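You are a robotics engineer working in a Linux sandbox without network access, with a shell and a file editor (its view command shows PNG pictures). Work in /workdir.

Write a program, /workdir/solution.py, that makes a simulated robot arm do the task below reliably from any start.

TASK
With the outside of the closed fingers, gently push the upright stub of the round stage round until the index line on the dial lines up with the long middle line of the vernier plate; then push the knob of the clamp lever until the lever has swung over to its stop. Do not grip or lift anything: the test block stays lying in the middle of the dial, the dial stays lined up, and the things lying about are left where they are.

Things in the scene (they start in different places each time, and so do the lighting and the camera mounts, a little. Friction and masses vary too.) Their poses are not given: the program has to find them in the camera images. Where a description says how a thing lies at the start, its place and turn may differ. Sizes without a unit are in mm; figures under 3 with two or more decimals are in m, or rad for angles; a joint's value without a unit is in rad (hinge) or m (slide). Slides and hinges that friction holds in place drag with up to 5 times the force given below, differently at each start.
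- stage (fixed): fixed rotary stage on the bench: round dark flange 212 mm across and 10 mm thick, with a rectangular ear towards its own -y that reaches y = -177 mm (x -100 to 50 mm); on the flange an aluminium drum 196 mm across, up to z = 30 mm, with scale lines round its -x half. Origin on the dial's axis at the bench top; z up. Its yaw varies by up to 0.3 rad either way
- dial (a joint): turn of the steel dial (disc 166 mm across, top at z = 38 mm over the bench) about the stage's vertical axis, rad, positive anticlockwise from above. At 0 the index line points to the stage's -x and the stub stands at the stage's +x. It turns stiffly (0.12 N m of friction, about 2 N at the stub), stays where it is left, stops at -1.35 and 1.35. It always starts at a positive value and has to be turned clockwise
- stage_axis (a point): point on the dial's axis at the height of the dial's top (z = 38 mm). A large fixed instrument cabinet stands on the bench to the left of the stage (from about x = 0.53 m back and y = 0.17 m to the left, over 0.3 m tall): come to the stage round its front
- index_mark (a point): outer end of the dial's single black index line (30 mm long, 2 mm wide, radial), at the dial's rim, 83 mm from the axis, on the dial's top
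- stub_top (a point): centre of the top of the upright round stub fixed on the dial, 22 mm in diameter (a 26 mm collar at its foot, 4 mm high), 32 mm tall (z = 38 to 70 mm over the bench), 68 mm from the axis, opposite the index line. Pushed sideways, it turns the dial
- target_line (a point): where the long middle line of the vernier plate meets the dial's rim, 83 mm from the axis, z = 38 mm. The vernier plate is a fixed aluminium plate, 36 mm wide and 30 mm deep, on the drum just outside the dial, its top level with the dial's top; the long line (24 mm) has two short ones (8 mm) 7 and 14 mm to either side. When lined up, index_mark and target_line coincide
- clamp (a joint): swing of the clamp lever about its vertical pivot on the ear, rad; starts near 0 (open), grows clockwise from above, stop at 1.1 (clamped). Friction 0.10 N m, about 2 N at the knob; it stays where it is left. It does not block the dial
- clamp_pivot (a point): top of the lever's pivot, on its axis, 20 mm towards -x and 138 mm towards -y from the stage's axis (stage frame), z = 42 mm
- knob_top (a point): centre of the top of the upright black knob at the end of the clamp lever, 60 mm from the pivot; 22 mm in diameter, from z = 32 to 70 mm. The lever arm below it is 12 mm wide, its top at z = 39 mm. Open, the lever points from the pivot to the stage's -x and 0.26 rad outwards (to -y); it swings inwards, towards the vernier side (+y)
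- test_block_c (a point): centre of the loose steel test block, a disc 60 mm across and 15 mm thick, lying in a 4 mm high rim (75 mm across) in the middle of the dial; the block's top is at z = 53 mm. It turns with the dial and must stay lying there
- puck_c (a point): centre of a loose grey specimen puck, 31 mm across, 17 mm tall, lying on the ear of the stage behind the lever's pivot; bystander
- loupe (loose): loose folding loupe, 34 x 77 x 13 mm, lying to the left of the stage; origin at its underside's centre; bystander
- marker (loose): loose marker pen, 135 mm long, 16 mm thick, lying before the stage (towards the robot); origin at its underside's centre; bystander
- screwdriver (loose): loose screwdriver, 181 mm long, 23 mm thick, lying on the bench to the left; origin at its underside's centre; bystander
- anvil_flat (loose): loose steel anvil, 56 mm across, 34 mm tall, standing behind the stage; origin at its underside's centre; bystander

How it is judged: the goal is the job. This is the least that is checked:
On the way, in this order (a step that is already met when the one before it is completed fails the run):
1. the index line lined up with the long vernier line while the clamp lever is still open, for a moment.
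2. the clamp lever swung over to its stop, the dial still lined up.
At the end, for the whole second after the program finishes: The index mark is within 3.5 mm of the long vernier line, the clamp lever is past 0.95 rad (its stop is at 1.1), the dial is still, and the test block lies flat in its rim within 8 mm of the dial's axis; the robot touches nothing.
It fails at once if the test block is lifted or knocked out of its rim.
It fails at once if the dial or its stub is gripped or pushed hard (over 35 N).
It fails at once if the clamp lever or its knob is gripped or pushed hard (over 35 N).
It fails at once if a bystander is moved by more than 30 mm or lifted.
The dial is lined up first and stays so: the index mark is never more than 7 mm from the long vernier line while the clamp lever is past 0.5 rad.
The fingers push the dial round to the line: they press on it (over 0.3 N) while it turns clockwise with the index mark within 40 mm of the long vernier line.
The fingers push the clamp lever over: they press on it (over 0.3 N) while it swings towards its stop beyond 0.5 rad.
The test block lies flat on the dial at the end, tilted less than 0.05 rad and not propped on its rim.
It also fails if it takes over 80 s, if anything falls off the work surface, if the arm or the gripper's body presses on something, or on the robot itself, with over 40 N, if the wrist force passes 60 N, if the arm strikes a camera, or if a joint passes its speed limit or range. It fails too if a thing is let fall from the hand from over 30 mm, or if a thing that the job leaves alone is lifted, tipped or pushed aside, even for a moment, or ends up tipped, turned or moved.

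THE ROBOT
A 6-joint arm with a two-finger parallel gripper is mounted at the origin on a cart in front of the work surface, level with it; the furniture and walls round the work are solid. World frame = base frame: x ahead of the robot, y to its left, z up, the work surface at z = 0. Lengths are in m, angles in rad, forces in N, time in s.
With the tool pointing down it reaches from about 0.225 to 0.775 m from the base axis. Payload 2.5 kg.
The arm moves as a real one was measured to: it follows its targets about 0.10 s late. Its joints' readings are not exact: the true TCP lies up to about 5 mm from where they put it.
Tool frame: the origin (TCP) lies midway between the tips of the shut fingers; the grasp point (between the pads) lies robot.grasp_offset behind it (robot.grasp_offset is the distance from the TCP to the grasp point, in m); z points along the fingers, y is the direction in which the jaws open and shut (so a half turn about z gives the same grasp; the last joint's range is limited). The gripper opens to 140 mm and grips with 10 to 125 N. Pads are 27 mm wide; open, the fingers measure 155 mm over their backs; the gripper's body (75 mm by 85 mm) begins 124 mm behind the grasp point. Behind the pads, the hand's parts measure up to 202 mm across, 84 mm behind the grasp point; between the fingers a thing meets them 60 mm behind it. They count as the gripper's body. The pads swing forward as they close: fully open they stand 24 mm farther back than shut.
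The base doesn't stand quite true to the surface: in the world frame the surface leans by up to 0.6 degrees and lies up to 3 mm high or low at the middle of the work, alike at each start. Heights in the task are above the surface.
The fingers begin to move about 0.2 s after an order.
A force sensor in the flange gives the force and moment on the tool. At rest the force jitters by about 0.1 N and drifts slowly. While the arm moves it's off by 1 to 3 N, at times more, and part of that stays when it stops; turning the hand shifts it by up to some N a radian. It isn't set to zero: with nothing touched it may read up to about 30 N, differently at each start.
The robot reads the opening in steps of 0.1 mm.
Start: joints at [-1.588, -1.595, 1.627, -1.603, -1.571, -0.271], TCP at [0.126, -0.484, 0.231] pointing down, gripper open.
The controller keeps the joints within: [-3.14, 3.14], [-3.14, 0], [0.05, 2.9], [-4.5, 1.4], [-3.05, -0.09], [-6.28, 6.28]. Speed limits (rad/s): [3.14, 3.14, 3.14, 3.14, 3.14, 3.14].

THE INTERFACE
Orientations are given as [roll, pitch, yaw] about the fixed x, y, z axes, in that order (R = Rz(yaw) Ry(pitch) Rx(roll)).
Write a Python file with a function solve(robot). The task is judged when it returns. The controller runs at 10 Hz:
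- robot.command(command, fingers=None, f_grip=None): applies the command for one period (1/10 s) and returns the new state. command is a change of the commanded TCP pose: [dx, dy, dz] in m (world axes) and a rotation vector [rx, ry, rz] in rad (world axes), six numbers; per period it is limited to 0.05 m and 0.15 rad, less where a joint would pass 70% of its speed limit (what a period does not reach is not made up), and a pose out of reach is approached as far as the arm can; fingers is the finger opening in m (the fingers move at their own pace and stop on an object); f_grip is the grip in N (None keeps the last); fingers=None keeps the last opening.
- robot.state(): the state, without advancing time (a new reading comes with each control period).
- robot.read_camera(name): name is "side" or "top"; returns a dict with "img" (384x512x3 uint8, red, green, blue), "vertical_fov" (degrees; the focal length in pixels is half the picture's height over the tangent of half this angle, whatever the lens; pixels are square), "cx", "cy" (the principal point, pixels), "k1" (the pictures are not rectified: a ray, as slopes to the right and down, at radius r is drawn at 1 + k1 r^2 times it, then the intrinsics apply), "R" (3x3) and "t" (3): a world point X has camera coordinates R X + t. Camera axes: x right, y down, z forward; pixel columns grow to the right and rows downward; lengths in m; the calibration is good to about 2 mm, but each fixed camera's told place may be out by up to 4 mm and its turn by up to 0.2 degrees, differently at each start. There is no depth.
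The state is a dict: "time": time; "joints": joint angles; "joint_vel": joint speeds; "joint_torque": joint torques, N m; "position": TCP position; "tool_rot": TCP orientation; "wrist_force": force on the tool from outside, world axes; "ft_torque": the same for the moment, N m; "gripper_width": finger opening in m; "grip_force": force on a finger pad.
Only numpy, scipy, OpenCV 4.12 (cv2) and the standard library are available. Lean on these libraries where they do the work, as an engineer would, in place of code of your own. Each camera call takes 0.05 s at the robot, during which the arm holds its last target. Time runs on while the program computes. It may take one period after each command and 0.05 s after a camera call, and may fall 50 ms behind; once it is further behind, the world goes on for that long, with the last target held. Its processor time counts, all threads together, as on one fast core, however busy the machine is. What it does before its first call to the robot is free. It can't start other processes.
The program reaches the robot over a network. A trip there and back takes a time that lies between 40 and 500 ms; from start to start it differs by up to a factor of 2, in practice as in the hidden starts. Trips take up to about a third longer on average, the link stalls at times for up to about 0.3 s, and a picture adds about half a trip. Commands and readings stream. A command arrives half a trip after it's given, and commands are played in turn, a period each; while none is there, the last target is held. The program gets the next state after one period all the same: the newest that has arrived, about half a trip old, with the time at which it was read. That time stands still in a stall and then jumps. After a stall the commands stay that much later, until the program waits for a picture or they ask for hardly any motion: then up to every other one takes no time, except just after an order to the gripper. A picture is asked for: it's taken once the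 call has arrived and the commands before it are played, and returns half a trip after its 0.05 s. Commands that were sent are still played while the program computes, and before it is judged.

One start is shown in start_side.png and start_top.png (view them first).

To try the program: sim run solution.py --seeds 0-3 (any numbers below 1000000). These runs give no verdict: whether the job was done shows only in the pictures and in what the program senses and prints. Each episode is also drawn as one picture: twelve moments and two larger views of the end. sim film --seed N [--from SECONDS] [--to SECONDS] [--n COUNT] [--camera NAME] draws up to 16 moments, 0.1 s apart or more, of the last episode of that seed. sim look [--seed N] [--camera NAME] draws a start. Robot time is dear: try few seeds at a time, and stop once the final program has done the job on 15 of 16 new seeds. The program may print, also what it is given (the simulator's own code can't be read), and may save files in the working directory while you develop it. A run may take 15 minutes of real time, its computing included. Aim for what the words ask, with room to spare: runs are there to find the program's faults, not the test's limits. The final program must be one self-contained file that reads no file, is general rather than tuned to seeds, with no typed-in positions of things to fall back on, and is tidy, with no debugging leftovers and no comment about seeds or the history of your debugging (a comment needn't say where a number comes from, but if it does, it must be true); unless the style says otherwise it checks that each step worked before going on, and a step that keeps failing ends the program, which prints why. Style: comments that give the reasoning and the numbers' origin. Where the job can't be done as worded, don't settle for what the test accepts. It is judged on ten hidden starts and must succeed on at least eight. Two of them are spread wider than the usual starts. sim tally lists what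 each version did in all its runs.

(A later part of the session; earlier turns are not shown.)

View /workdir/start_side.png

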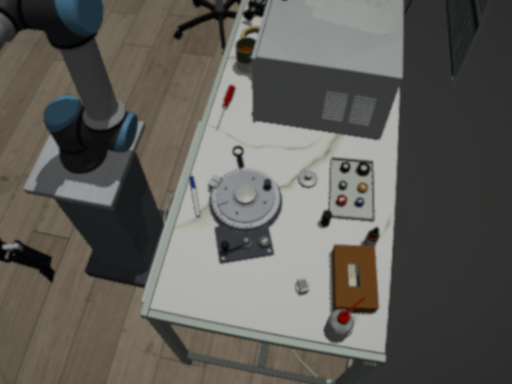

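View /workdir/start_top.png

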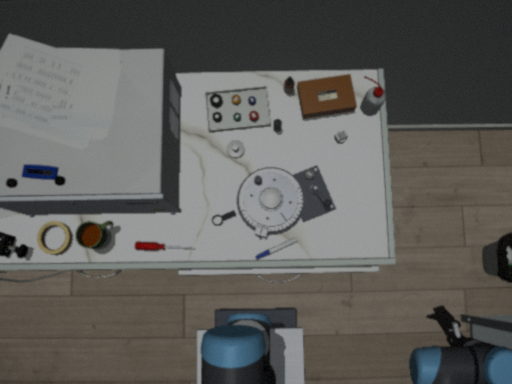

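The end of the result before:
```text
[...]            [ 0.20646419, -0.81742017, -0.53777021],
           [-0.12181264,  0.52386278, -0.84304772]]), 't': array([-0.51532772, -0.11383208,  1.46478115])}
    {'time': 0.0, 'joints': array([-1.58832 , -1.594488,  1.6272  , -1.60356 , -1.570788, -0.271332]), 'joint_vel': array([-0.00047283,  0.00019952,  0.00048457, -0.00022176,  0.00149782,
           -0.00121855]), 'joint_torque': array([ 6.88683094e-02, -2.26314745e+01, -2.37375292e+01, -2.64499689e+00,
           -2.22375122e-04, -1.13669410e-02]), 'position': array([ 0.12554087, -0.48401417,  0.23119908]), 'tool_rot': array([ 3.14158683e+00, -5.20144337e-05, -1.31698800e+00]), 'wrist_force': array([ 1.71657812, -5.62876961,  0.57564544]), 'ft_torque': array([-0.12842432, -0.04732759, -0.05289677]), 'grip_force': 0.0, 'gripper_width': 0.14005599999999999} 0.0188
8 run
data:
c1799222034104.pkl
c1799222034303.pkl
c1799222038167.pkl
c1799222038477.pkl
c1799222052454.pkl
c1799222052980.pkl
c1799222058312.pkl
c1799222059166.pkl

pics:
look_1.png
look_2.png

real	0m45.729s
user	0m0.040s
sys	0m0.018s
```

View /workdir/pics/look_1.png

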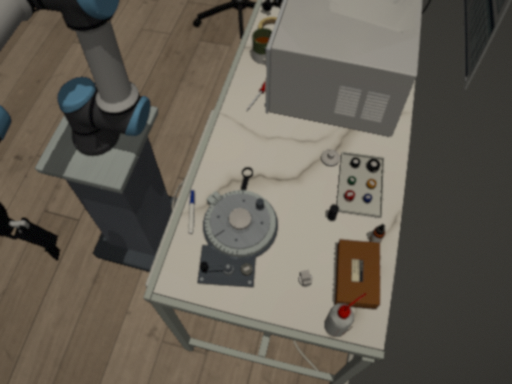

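```bash
cd /workdir; cat > u.py <<'E'
import pickle,glob,numpy as np,cv2
D=[pickle.load(open(f,'rb')) for f in sorted(glob.glob('data/c*.pkl'))]
def proj(c,X):
    P=X@c['R'].T+c['t']; s=P[...,:2]/P[...,2:]; s=s*(1+c['k1']*(s**2).sum(-1,keepdims=True))
    f=192/np.tan(np.radians(c['vertical_fov'])/2)
    return s*f+[c['cx'],c['cy']]
def rect(c,cx,cy,z,h,n,img=None):
    g=np.linspace(h,-h,n); X=np.stack(np.broadcast_arrays(cx+g[:,None],cy+g[None,:],z),-1)
    p=proj(c,X).astype('f4'); return cv2.remap(c['img'] if img is None else img,p[...,0],p[...,1],cv2.INTER_CUBIC)
E
python -c "
from u import *
for n in ('top','side'):
  T=[rect(d[n][0],.5,-.12,.038,.24,480)[...,::-1] for d in D]
  cv2.imwrite('r_%s.png'%n,np.vstack([np.hstack(T[:4]),np.hstack(T[4:])]))
for d in D:
  print([ (-d[n][0]['R'].T@d[n][0]['t']).round(3) for n in ('top','side')], np.std(d['top'][0]['img']*1.-d['top'][1]['img'])/1.414, d['top'][0]['t'][0])
"
```

View /workdir/r_top.png

View /workdir/r_side.png

```text
[array([ 0.296, -0.044,  1.556]), array([ 0.722, -0.718,  1.203])] 1.577732644498476 -0.023975338566177794
[array([ 0.311, -0.038,  1.53 ]), array([ 0.718, -0.712,  1.208])] 1.5659698553686758 -0.03697030108186723
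[array([ 0.311, -0.045,  1.552]), array([ 0.7  , -0.721,  1.199])] 1.5553472890840006 -0.032221192424287455
[array([ 0.309, -0.026,  1.533]), array([ 0.7  , -0.717,  1.185])] 1.524415103749835 -0.030056228904584915
[array([ 0.287, -0.039,  1.557]), array([ 0.73 , -0.722,  1.193])] 1.5813115678608987 -0.033122288927544305
[array([ 0.313, -0.039,  1.527]), array([ 0.707, -0.71 ,  1.209])] 1.5418117862906269 -0.03295761501857891
[array([ 0.295, -0.058,  1.556]), array([ 0.704, -0.724,  1.208])] 1.5866187804250855 -0.06165005240985419
[array([ 0.313, -0.028,  1.526]), array([ 0.702, -0.737,  1.178])] 1.6608603904090256 -0.054713844502116304
```

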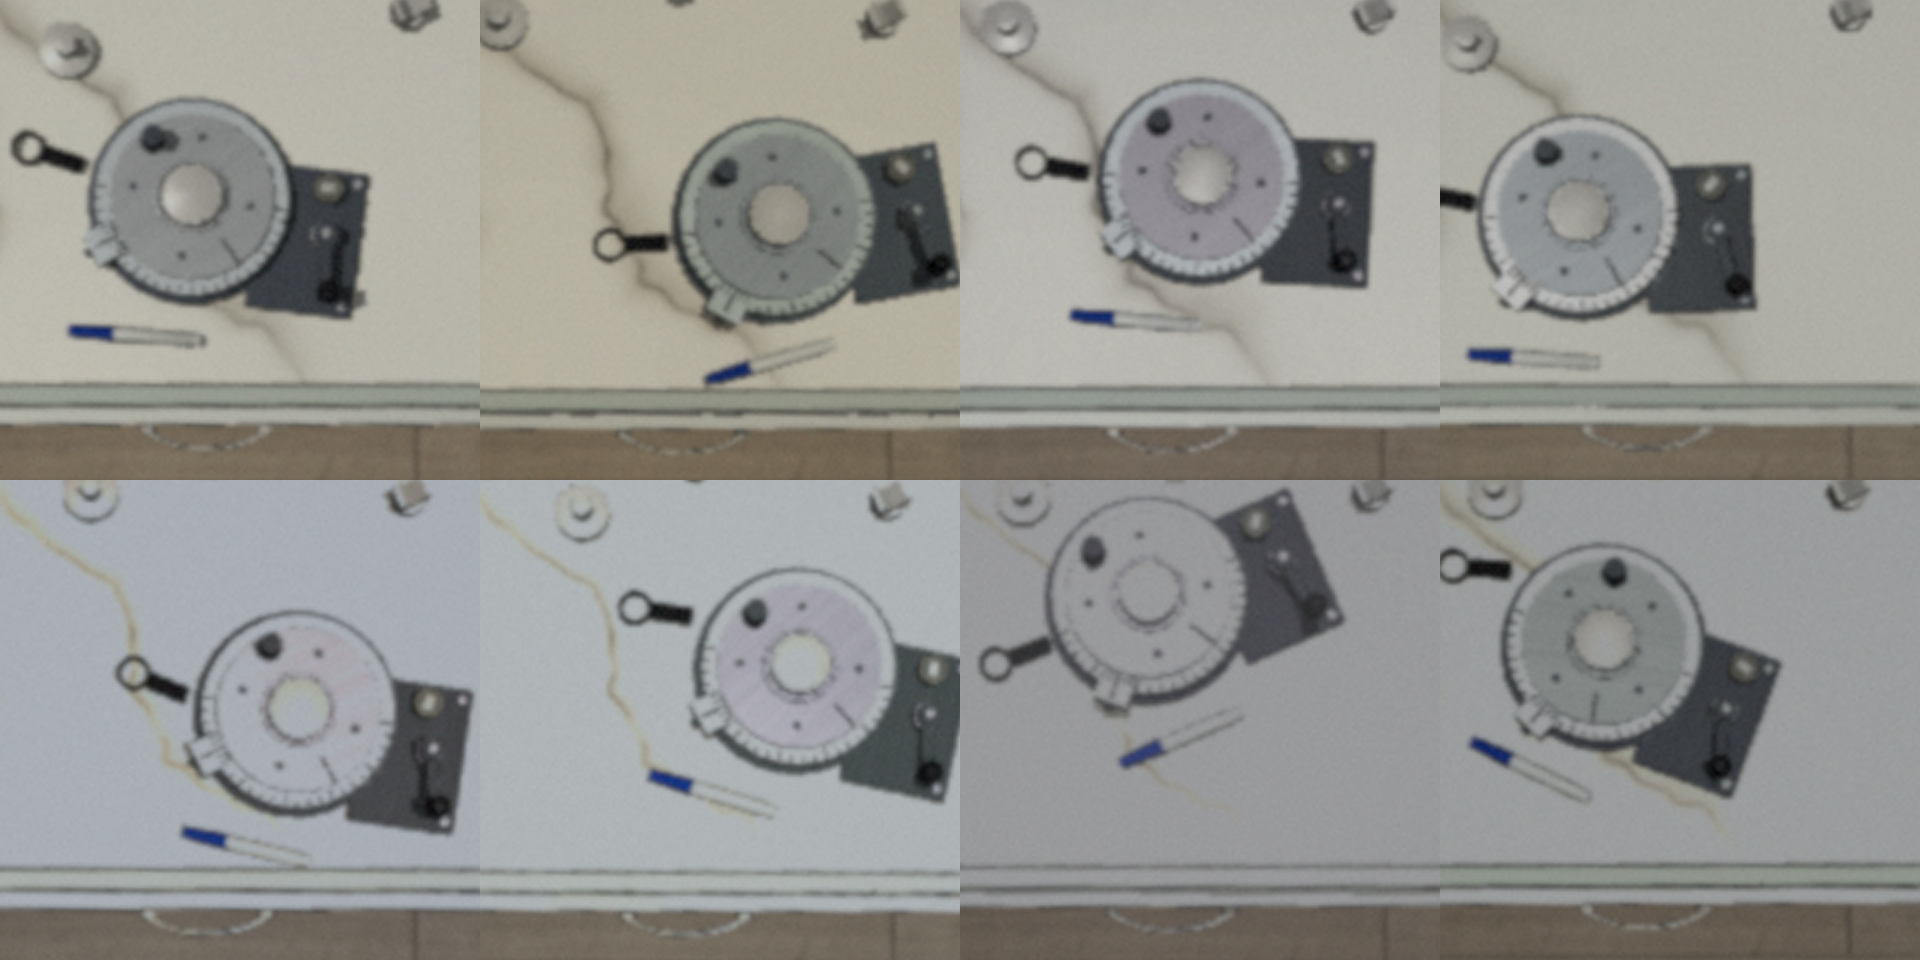

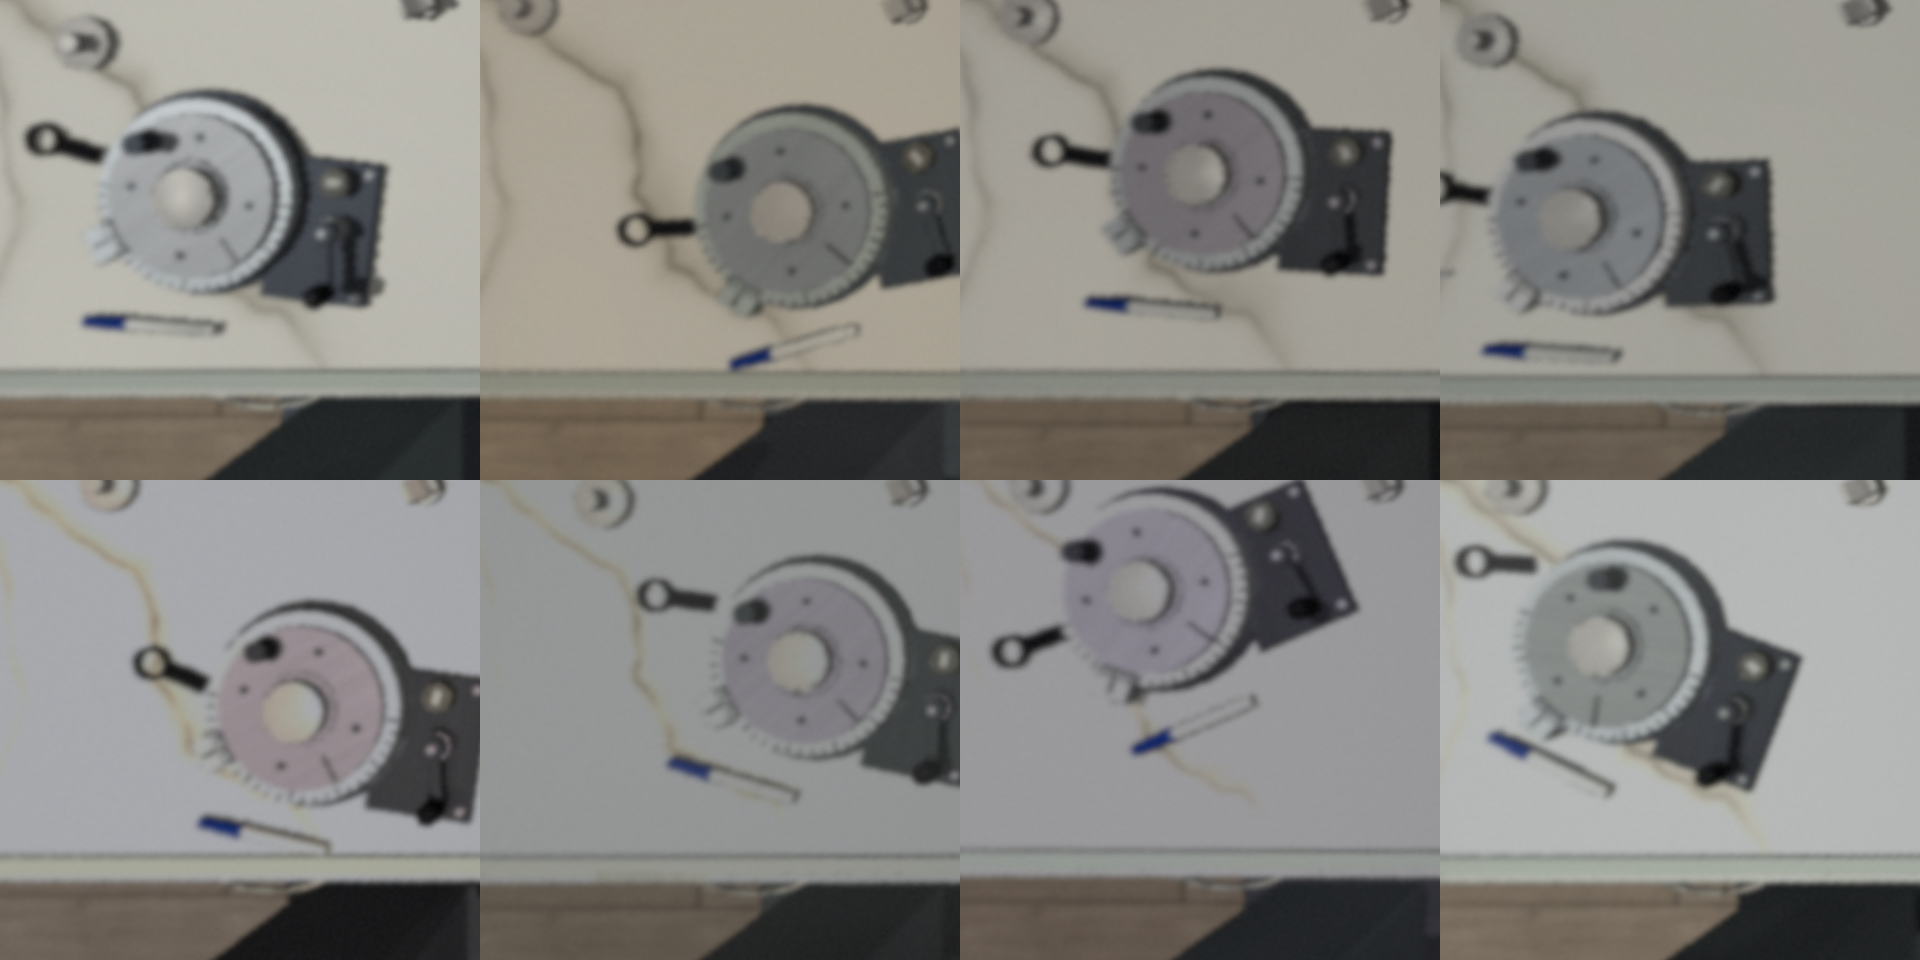

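```bash
cd /workdir; cat > vis.py <<'E'
import cv2
import numpy as np
from scipy import ndimage, optimize

DIAL_Z, EAR_Z = 0.038, 0.010
HOLE_R = 0.060
def unit(a):
    return np.stack([np.cos(a), np.sin(a)], -1)
def turn(p, a):
    c, s = np.cos(a), np.sin(a)
    return np.asarray(p) @ np.array([[c, s], [-s, c]])
class View:
    def __init__(self, shot):
        self.shot = shot
        self.grey = shot["img"].astype(np.float32).mean(2)
        self.spline = ndimage.spline_filter(np.log(self.grey+5))
    def pixels(self, xy, z):
        s = self.shot
        p = xy @ s["R"][:, :2].T + z * s["R"][:, 2] + s["t"]
        slope = p[..., :2] / p[..., 2:]
        slope = slope * (1 + s["k1"] * (slope ** 2).sum(-1, keepdims=True))
        focal = self.grey.shape[0] / 2 / np.tan(np.radians(s["vertical_fov"]) / 2)
        return slope * focal + [s["cx"], s["cy"]]
    def sample(self, xy, z):
        uv = self.pixels(xy, z)
        return ndimage.map_coordinates(self.spline, [uv[..., 1], uv[..., 0]], prefilter=False, mode="nearest")
E
cat > t1.py <<'E'
from u import *
from vis import *
import time
def grid(xs,ys): return np.stack(np.meshgrid(xs,ys,indexing='ij'),-1)
def coarse(v):
    step=.004; xs=np.arange(.1,1.,step); ys=np.arange(-.6,.6,step)
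    plan=v.sample(grid(xs,ys),.02).astype('f4')
    g=np.arange(-55,56)*step; G=grid(g,g); best=(-1,)
    for yaw in np.arange(-.7,.71,.05):
        p=turn(G,-yaw); r=np.hypot(*np.moveaxis(p,-1,0)); x,y=p[...,0],p[...,1]
        dark=((r<.106)|((x>-.1)&(x<.05)&(y>-.177)&(y<0)))
        mask=ndimage.binary_dilation(dark,iterations=4)
        T=1-(dark&(r>.098))
        s=np.nan_to_num(cv2.matchTemplate(plan,T.astype('f4'),cv2.TM_CCOEFF_NORMED,mask=mask.astype('f4')),posinf=0,neginf=0)
        _,m,_,(j,i)=cv2.minMaxLoc(s)
        if m>best[0]: best=(m,np.array([xs[i+55],ys[j+55]]),yaw)
    return best
def spot(v,p):
    ring=.006*unit(np.arange(8)*np.pi/4)
    return v.sample(p[...,None,:]+ring,DIAL_Z).mean(-1)-v.sample(p,DIAL_Z)
def line(v,c,a,r0,r1):
    a=np.asarray(a); r=np.linspace(r0,r1,8)[:,None]
    p=c[...,None,:]+r*unit(a)[...,None,:]; n=.004*unit(a+np.pi/2)[...,None,:]
    return ((v.sample(p+n,DIAL_Z)+v.sample(p-n,DIAL_Z))/2-v.sample(p,DIAL_Z)).mean(-1)
def dscore(v,c,a):
    h=c[...,None,:]+HOLE_R*unit(np.asarray(a)[...,None]+np.pi/4+np.arange(4)*np.pi/2)
    return spot(v,h).sum(-1)+2*line(v,c,a+np.pi,.056,.078)
if __name__=='__main__':
  rows=[]
  for d in D:
    t=time.process_time()
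    m,c,yaw=coarse(View(d['top'][0])); print('coarse %.2f'%m,c,round(yaw,2),time.process_time()-t)
    row=[]
    for n in ('top','side'):
        v=View(d[n][0])
        o=np.arange(-.012,.0121,.003); C=(c+grid(o,o)).reshape(-1,1,2); A=yaw+np.arange(-.2,1.4,.04)[None]
        s=dscore(v,C,A); i,j=np.unravel_index(s.argmax(),s.shape)
        r=optimize.minimize(lambda q:-dscore(v,q[:2]/1e3,q[2]/60),[*C[i,0]*1e3,A[0,j]*60],method='BFGS')
        cc=r.x[:2]/1e3;a=r.x[2]/60
        hs=[]
        for k in range(4):
            q=optimize.minimize(lambda q:-spot(v,q/1e3),(cc+HOLE_R*unit(a+np.pi/4+k*np.pi/2))*1e3); e=q.x-cc*1e3
            hs.append((np.hypot(*e),(np.arctan2(e[1],e[0])-a)%(np.pi/2)-np.pi/4,-q.fun))
        q=optimize.minimize_scalar(lambda b:-line(v,cc,b+np.pi,.056,.078),bounds=(a-.04,a+.04))
        print(n,cc.round(4),'a %.3f s %.2f line %.3f %.2f'%(a,-r.fun,q.x-a,-q.fun),np.round(hs,3).tolist(),round(time.process_time()-t,2))
        aa=yaw+np.arange(-1.6,.6,.005); rr=np.arange(.05,.13,.0005)
        im=np.exp(v.sample(cc+rr[:,None,None]*unit(aa+np.pi),DIAL_Z)); row.append(np.clip(im/im.max()*255,0,255).astype('u1'))
    rows.append(np.hstack(row))
  cv2.imwrite('z.png',np.hstack([np.vstack(rows[:4]),np.vstack(rows[4:])]))
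E
python t1.py
```

View /workdir/z.png

```text
coarse 0.77 [ 0.544 -0.072] -0.15 1.0591708909999997
Traceback (most recent call last):
  File "/workdir/t1.py", line 42, in <module>
    q=optimize.minimize(lambda q:-spot(v,q/1e3),(cc+HOLE_R*unit(a+np.pi/4+k*np.pi/2))*1e3); e=q.x-cc*1e3
  File "/workdir/t1.py", line 42, in <lambda>
    q=optimize.minimize(lambda q:-spot(v,q/1e3),(cc+HOLE_R*unit(a+np.pi/4+k*np.pi/2))*1e3); e=q.x-cc*1e3
                                  ~~~~^^^^^^^^^
  File "/workdir/t1.py", line 20, in spot
    return v.sample(p[...,None,:]+ring,DIAL_Z).mean(-1)-v.sample(p,DIAL_Z)
                                                        ~~~~~~~~^^^^^^^^^^
  File "/workdir/vis.py", line 26, in sample
    return ndimage.map_coordinates(self.spline, [uv[..., 1], uv[..., 0]], prefilter=False, mode="nearest")
           ~~~~~~~~~~~~~~~~~~~~~~~^^^^^^^^^^^^^^^^^^^^^^^^^^^^^^^^^^^^^^^^^^^^^^^^^^^^^^^^^^^^^^^^^^^^^^^^
RuntimeError: input and output rank must be > 0
```

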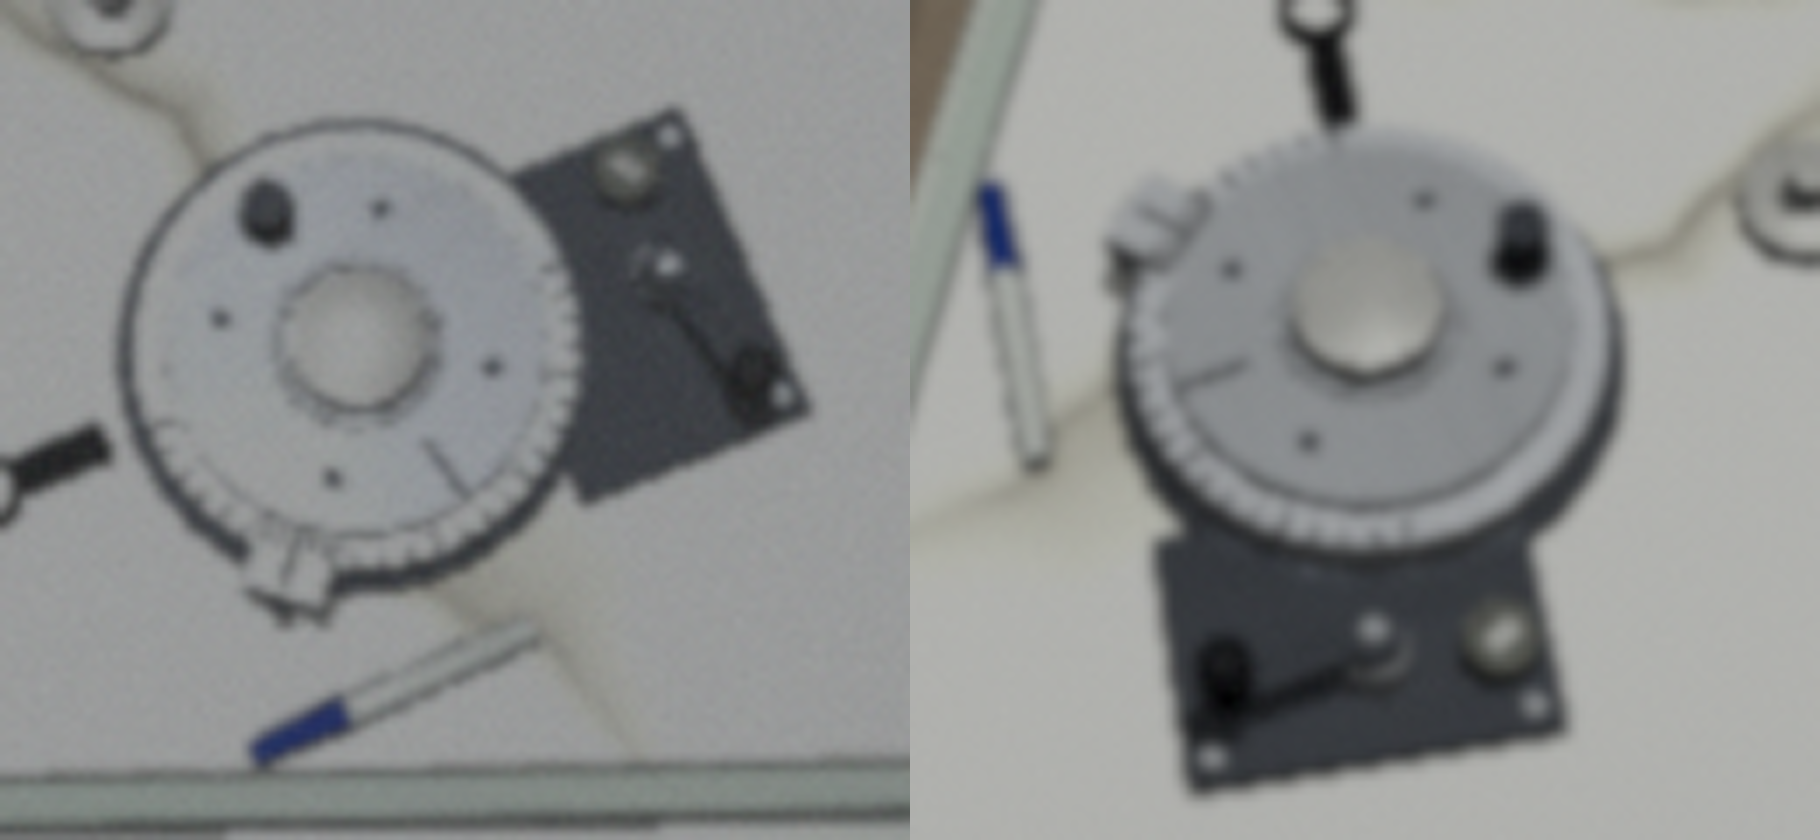

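```bash
cd /workdir; sed -i 's/return ndimage.map_coordinates(self.spline, \[uv\[..., 1\], uv\[..., 0\]\], prefilter=False, mode="nearest")/return ndimage.map_coordinates(self.spline, uv.reshape(-1,2).T[::-1], prefilter=False, mode="mirror").reshape(uv.shape[:-1])/; s/np.log(self.grey+5)/np.log(self.grey+5.0)/' vis.py; python t1.py
```

View /workdir/z.png

```text
coarse 0.77 [ 0.544 -0.072] -0.15 0.853668259
top [ 0.5436 -0.072 ] a 0.615 s 1.58 line -0.002 0.17 [[59.744, -0.001, 0.306], [60.248, 0.006, 0.33], [59.581, 0.005, 0.293], [60.224, -0.001, 0.316]] 0.94
side [ 0.5436 -0.0702] a 0.620 s 1.06 line 0.003 0.09 [[60.193, -0.001, 0.19], [60.292, -0.003, 0.239], [59.822, 0.003, 0.216], [59.868, -0.004, 0.236]] 1.03
coarse 0.68 [ 0.524 -0.176] 0.15 0.8480906239999997
top [ 0.5231 -0.178 ] a 0.883 s 1.60 line 0.002 0.20 [[59.631, 0.004, 0.314], [59.95, -0.003, 0.296], [59.336, -0.004, 0.306], [59.844, -0.009, 0.293]] 0.93
side [ 0.5288 -0.1864] a 0.883 s 1.13 line -0.000 0.14 [[59.845, 0.001, 0.193], [60.175, -0.002, 0.214], [59.789, 0.003, 0.214], [60.076, -0.004, 0.23]] 1.04
coarse 0.76 [ 0.564 -0.12 ] -0.05 0.9094534090000002
top [ 0.5632 -0.1213] a 0.680 s 1.94 line -0.001 0.18 [[59.12, 0.0, 0.415], [60.298, -0.003, 0.393], [60.043, 0.002, 0.407], [60.193, 0.003, 0.383]] 0.99
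side [ 0.5659 -0.1215] a 0.674 s 1.24 line 0.002 0.13 [[59.797, -0.003, 0.212], [60.098, 0.0, 0.217], [59.612, -0.003, 0.258], [59.886, 0.0, 0.292]] 1.1
coarse 0.77 [ 0.528 -0.02 ] 0.0 0.807744628
top [ 0.5268 -0.0198] a 0.521 s 1.76 line 0.001 0.18 [[59.667, -0.006, 0.355], [60.141, -0.001, 0.4], [59.74, -0.001, 0.351], [59.801, 0.004, 0.3]] 0.88
side [ 0.5225 -0.0189] a 0.521 s 1.14 line -0.002 0.11 [[60.127, 0.001, 0.214], [59.979, 0.001, 0.245], [60.154, 0.003, 0.257], [59.965, -0.001, 0.209]] 0.98
coarse 0.79 [ 0.512 -0.18 ] -0.2 0.8088673430000002
top [ 0.5105 -0.1791] a 0.454 s 1.81 line 0.000 0.17 [[59.808, -0.004, 0.378], [59.651, 0.004, 0.345], [59.577, -0.001, 0.391], [59.466, -0.0, 0.374]] 0.88
side [ 0.5109 -0.1801] a 0.459 s 1.39 line -0.000 0.12 [[59.282, -0.007, 0.282], [60.053, 0.005, 0.268], [59.611, -0.004, 0.31], [60.041, 0.007, 0.302]] 0.97
coarse 0.79 [ 0.556 -0.2  ] -0.25 0.8185520789999998
top [ 0.5542 -0.1997] a 0.740 s 1.74 line -0.000 0.19 [[59.62, -0.005, 0.314], [59.774, 0.002, 0.345], [59.885, -0.001, 0.365], [59.512, 0.007, 0.34]] 0.93
side [ 0.5591 -0.2039] a 0.737 s 1.14 line -0.004 0.11 [[59.679, 0.001, 0.228], [59.42, 0.008, 0.235], [59.771, 0.002, 0.232], [59.814, 0.002, 0.227]] 1.03
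coarse 0.80 [ 0.624 -0.068] 0.4 0.9733426409999995
top [ 0.6259 -0.0683] a 0.937 s 1.57 line 0.000 0.18 [[60.446, -0.002, 0.312], [60.191, 0.001, 0.328], [59.939, 0.004, 0.293], [59.871, -0.005, 0.285]] 1.05
side [ 0.629  -0.0655] a 0.939 s 1.21 line -0.001 0.13 [[60.102, -0.003, 0.217], [59.966, 0.001, 0.241], [60.079, 0.004, 0.248], [59.797, 0.0, 0.242]] 1.17
coarse 0.78 [ 0.58  -0.044] -0.4 0.8367597050000004
top [ 0.5783 -0.0437] a -0.147 s 1.73 line 0.002 0.17 [[60.055, -0.008, 0.353], [60.219, 0.01, 0.379], [59.231, -0.009, 0.361], [60.033, 0.001, 0.338]] 0.91
side [ 0.5747 -0.0456] a -0.149 s 1.02 line -0.001 0.11 [[59.276, 0.004, 0.194], [59.38, -0.003, 0.177], [59.959, -0.002, 0.218], [60.083, 0.004, 0.211]] 1.0
```

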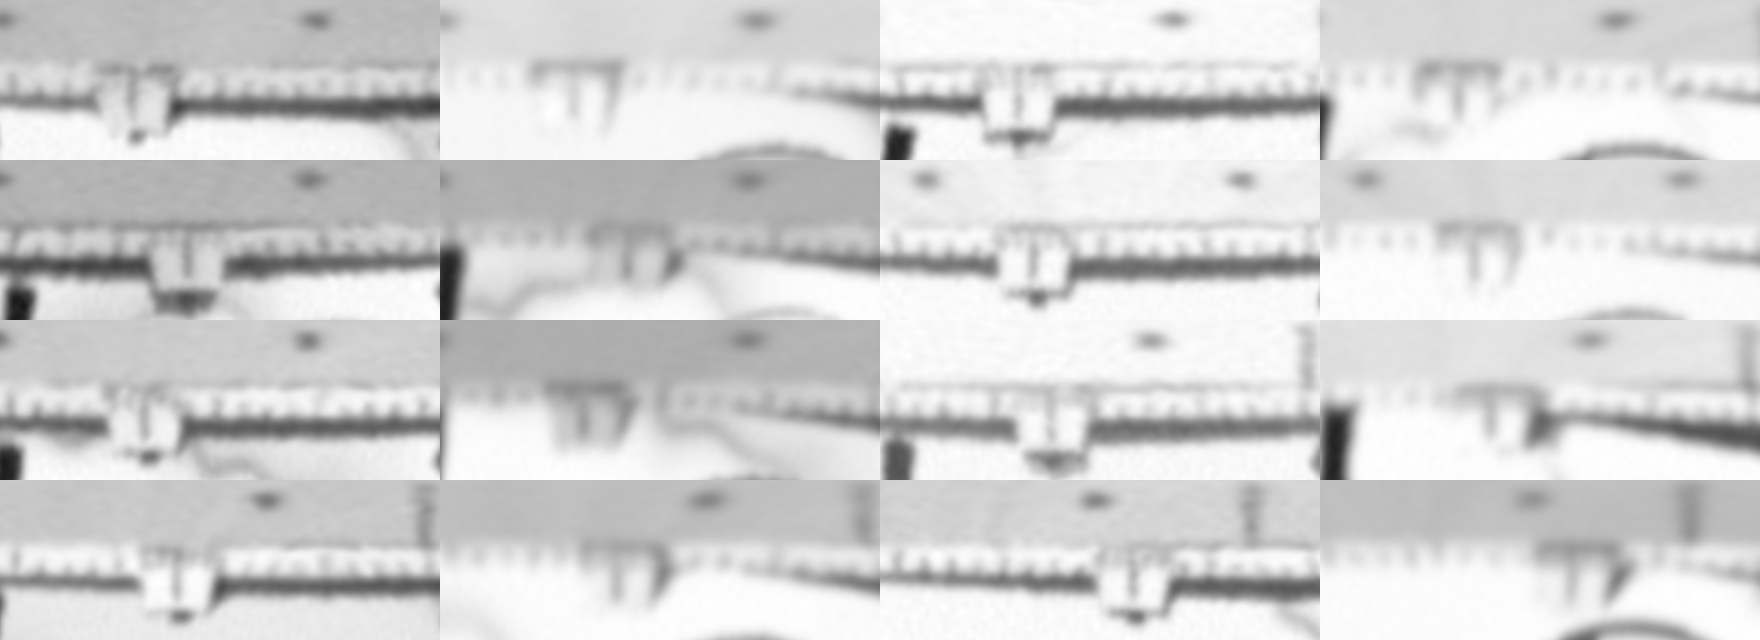

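```bash
cd /workdir; cat > t2.py <<'E'
from t1 import *
def edges(v,c,yaw):
    s=np.linspace(0,1,25)[:,None]
    tot=0
    for a,b,n in (((-.095,-.177),(.045,-.177),(0,-1)),((-.1,-.07),(-.1,-.17),(-1,0)),((.05,-.105),(.05,-.17),(1,0))):
        p=np.array(a)+s*(np.array(b)-a); n=.003*np.array(n)
        tot+=(v.sample(c+turn(p+n,yaw),EAR_Z)-v.sample(c+turn(p-n,yaw),EAR_Z)).mean()
    return tot
rows=[]
for d in D:
    m,c,yaw=coarse(View(d['top'][0])); row=[]
    for n in ('top','side'):
        v=View(d[n][0])
        o=np.arange(-.012,.0121,.003); C=(c+grid(o,o)).reshape(-1,1,2); A=yaw+np.arange(-.2,1.4,.04)[None]
        s=dscore(v,C,A); i,j=np.unravel_index(s.argmax(),s.shape)
        r=optimize.minimize(lambda q:-dscore(v,q[:2]/1e3,q[2]/60),[*C[i,0]*1e3,A[0,j]*60],method='BFGS')
        cc=r.x[:2]/1e3;a=r.x[2]/60
        r=optimize.minimize(lambda q:-edges(v,q[:2]/1e3,q[2]/150),[*cc*1e3,yaw*150]); y=r.x[2]/150
        if n=='top':
            A=y+np.arange(-1.45,.4,.01)
            def band(ts): return v.sample(cc+.102*unit(A+np.pi)[:,None]+ts[:,None]*unit(A+np.pi/2)[:,None],DIAL_Z).mean(-1)
            s=band(np.linspace(-.015,.015,11))-band(np.array([-.028,-.025,-.022,.022,.025,.028]))
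            a0=A[s.argmax()]; print('plate %.3f %.2f second %.2f'%(a0,s.max(),s[abs(A-a0)>.25].max()))
        A=a0+np.arange(-.06,.06,.001); s=line(v,cc,A+np.pi,.091,.104)
        print(n,'yaw %.3f'%y,(r.x[:2]-cc*1e3).round(1),'vern %.3f %.3f rel %.3f dial %.3f'%(A[s.argmax()],s.max(),A[s.argmax()]-y,a-y))
        piv=cc+turn([-.02,-.138],y)
        L=np.arange(-.3,1.4,.01); K=piv+.06*unit(y+np.pi+.26-L)
        disc=np.vstack([[0,0],.006*unit(np.arange(6)*np.pi/3)])
        s=np.mean([v.sample(K[:,None]+disc,z).mean(-1) for z in (.04,.055,.07)],0)
        print('   lever %.2f'%L[s.argmin()],'contrast %.2f'%(np.median(s)-s.min()))
        g=np.arange(.09,-.11,-.0005); im=np.exp(v.sample(piv+turn(grid(g,g),y),.039)); row.append(np.clip(im*2,0,255).astype('u1'))
    rows.append(np.hstack(row))
cv2.imwrite('z.png',np.hstack([np.vstack(rows[:4]),np.vstack(rows[4:])]))
E
python t2.py
```

View /workdir/z.png

```text
plate -1.092 0.48 second 0.01
top yaw -0.132 [-0.1 -0. ] vern -1.092 0.176 rel -0.960 dial 0.746
   lever 0.10 contrast 0.90
side yaw -0.132 [ 1.7 -4. ] vern -1.082 0.079 rel -0.950 dial 0.752
   lever 0.04 contrast 0.85
plate -0.512 0.73 second -0.09
top yaw 0.178 [0.1 2.3] vern -0.515 0.199 rel -0.693 dial 0.705
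   lever 0.18 contrast 1.30
side yaw 0.174 [ 2.  -0.4] vern -0.514 0.114 rel -0.688 dial 0.708
   lever 0.04 contrast 1.09
plate -0.934 0.76 second 0.01
top yaw -0.054 [-0.1  1.5] vern -0.930 0.177 rel -0.876 dial 0.734
   lever 0.23 contrast 0.92
side yaw -0.063 [ 2.2 -1. ] vern -0.936 0.111 rel -0.873 dial 0.737
   lever -0.04 contrast 0.71
plate -0.723 0.63 second 0.10
top yaw 0.027 [-0.7  1.4] vern -0.719 0.165 rel -0.746 dial 0.493
   lever 0.03 contrast 1.03
side yaw 0.020 [ 2.3 -2.4] vern -0.719 0.104 rel -0.739 dial 0.500
   lever -0.13 contrast 1.05
plate -1.107 0.65 second -0.03
top yaw -0.147 [-0.3  2. ] vern -1.110 0.135 rel -0.963 dial 0.602
   lever 0.18 contrast 1.02
side yaw -0.147 [ 1.6 -1. ] vern -1.109 0.121 rel -0.962 dial 0.606
   lever 0.03 contrast 0.93
plate -1.078 0.66 second 0.02
top yaw -0.218 [-0.2  1.9] vern -1.084 0.186 rel -0.866 dial 0.958
   lever 0.13 contrast 1.05
side yaw -0.218 [ 1.4 -1.1] vern -1.081 0.114 rel -0.863 dial 0.955
   lever 0.05 contrast 0.42
plate -0.340 0.68 second 0.03
top yaw 0.410 [-1.7  0.6] vern -0.349 0.121 rel -0.759 dial 0.527
   lever 0.21 contrast 0.43
side yaw 0.401 [ 0.4 -0.9] vern -0.350 0.115 rel -0.751 dial 0.538
   lever 0.06 contrast 1.07
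plate -0.747 0.59 second -0.03
top yaw -0.357 [-0.4  1.3] vern -0.738 0.182 rel -0.381 dial 0.210
   lever 0.05 contrast 0.95
side yaw -0.363 [ 1.5 -1.7] vern -0.741 0.103 rel -0.378 dial 0.214
   lever -0.03 contrast 0.95
```

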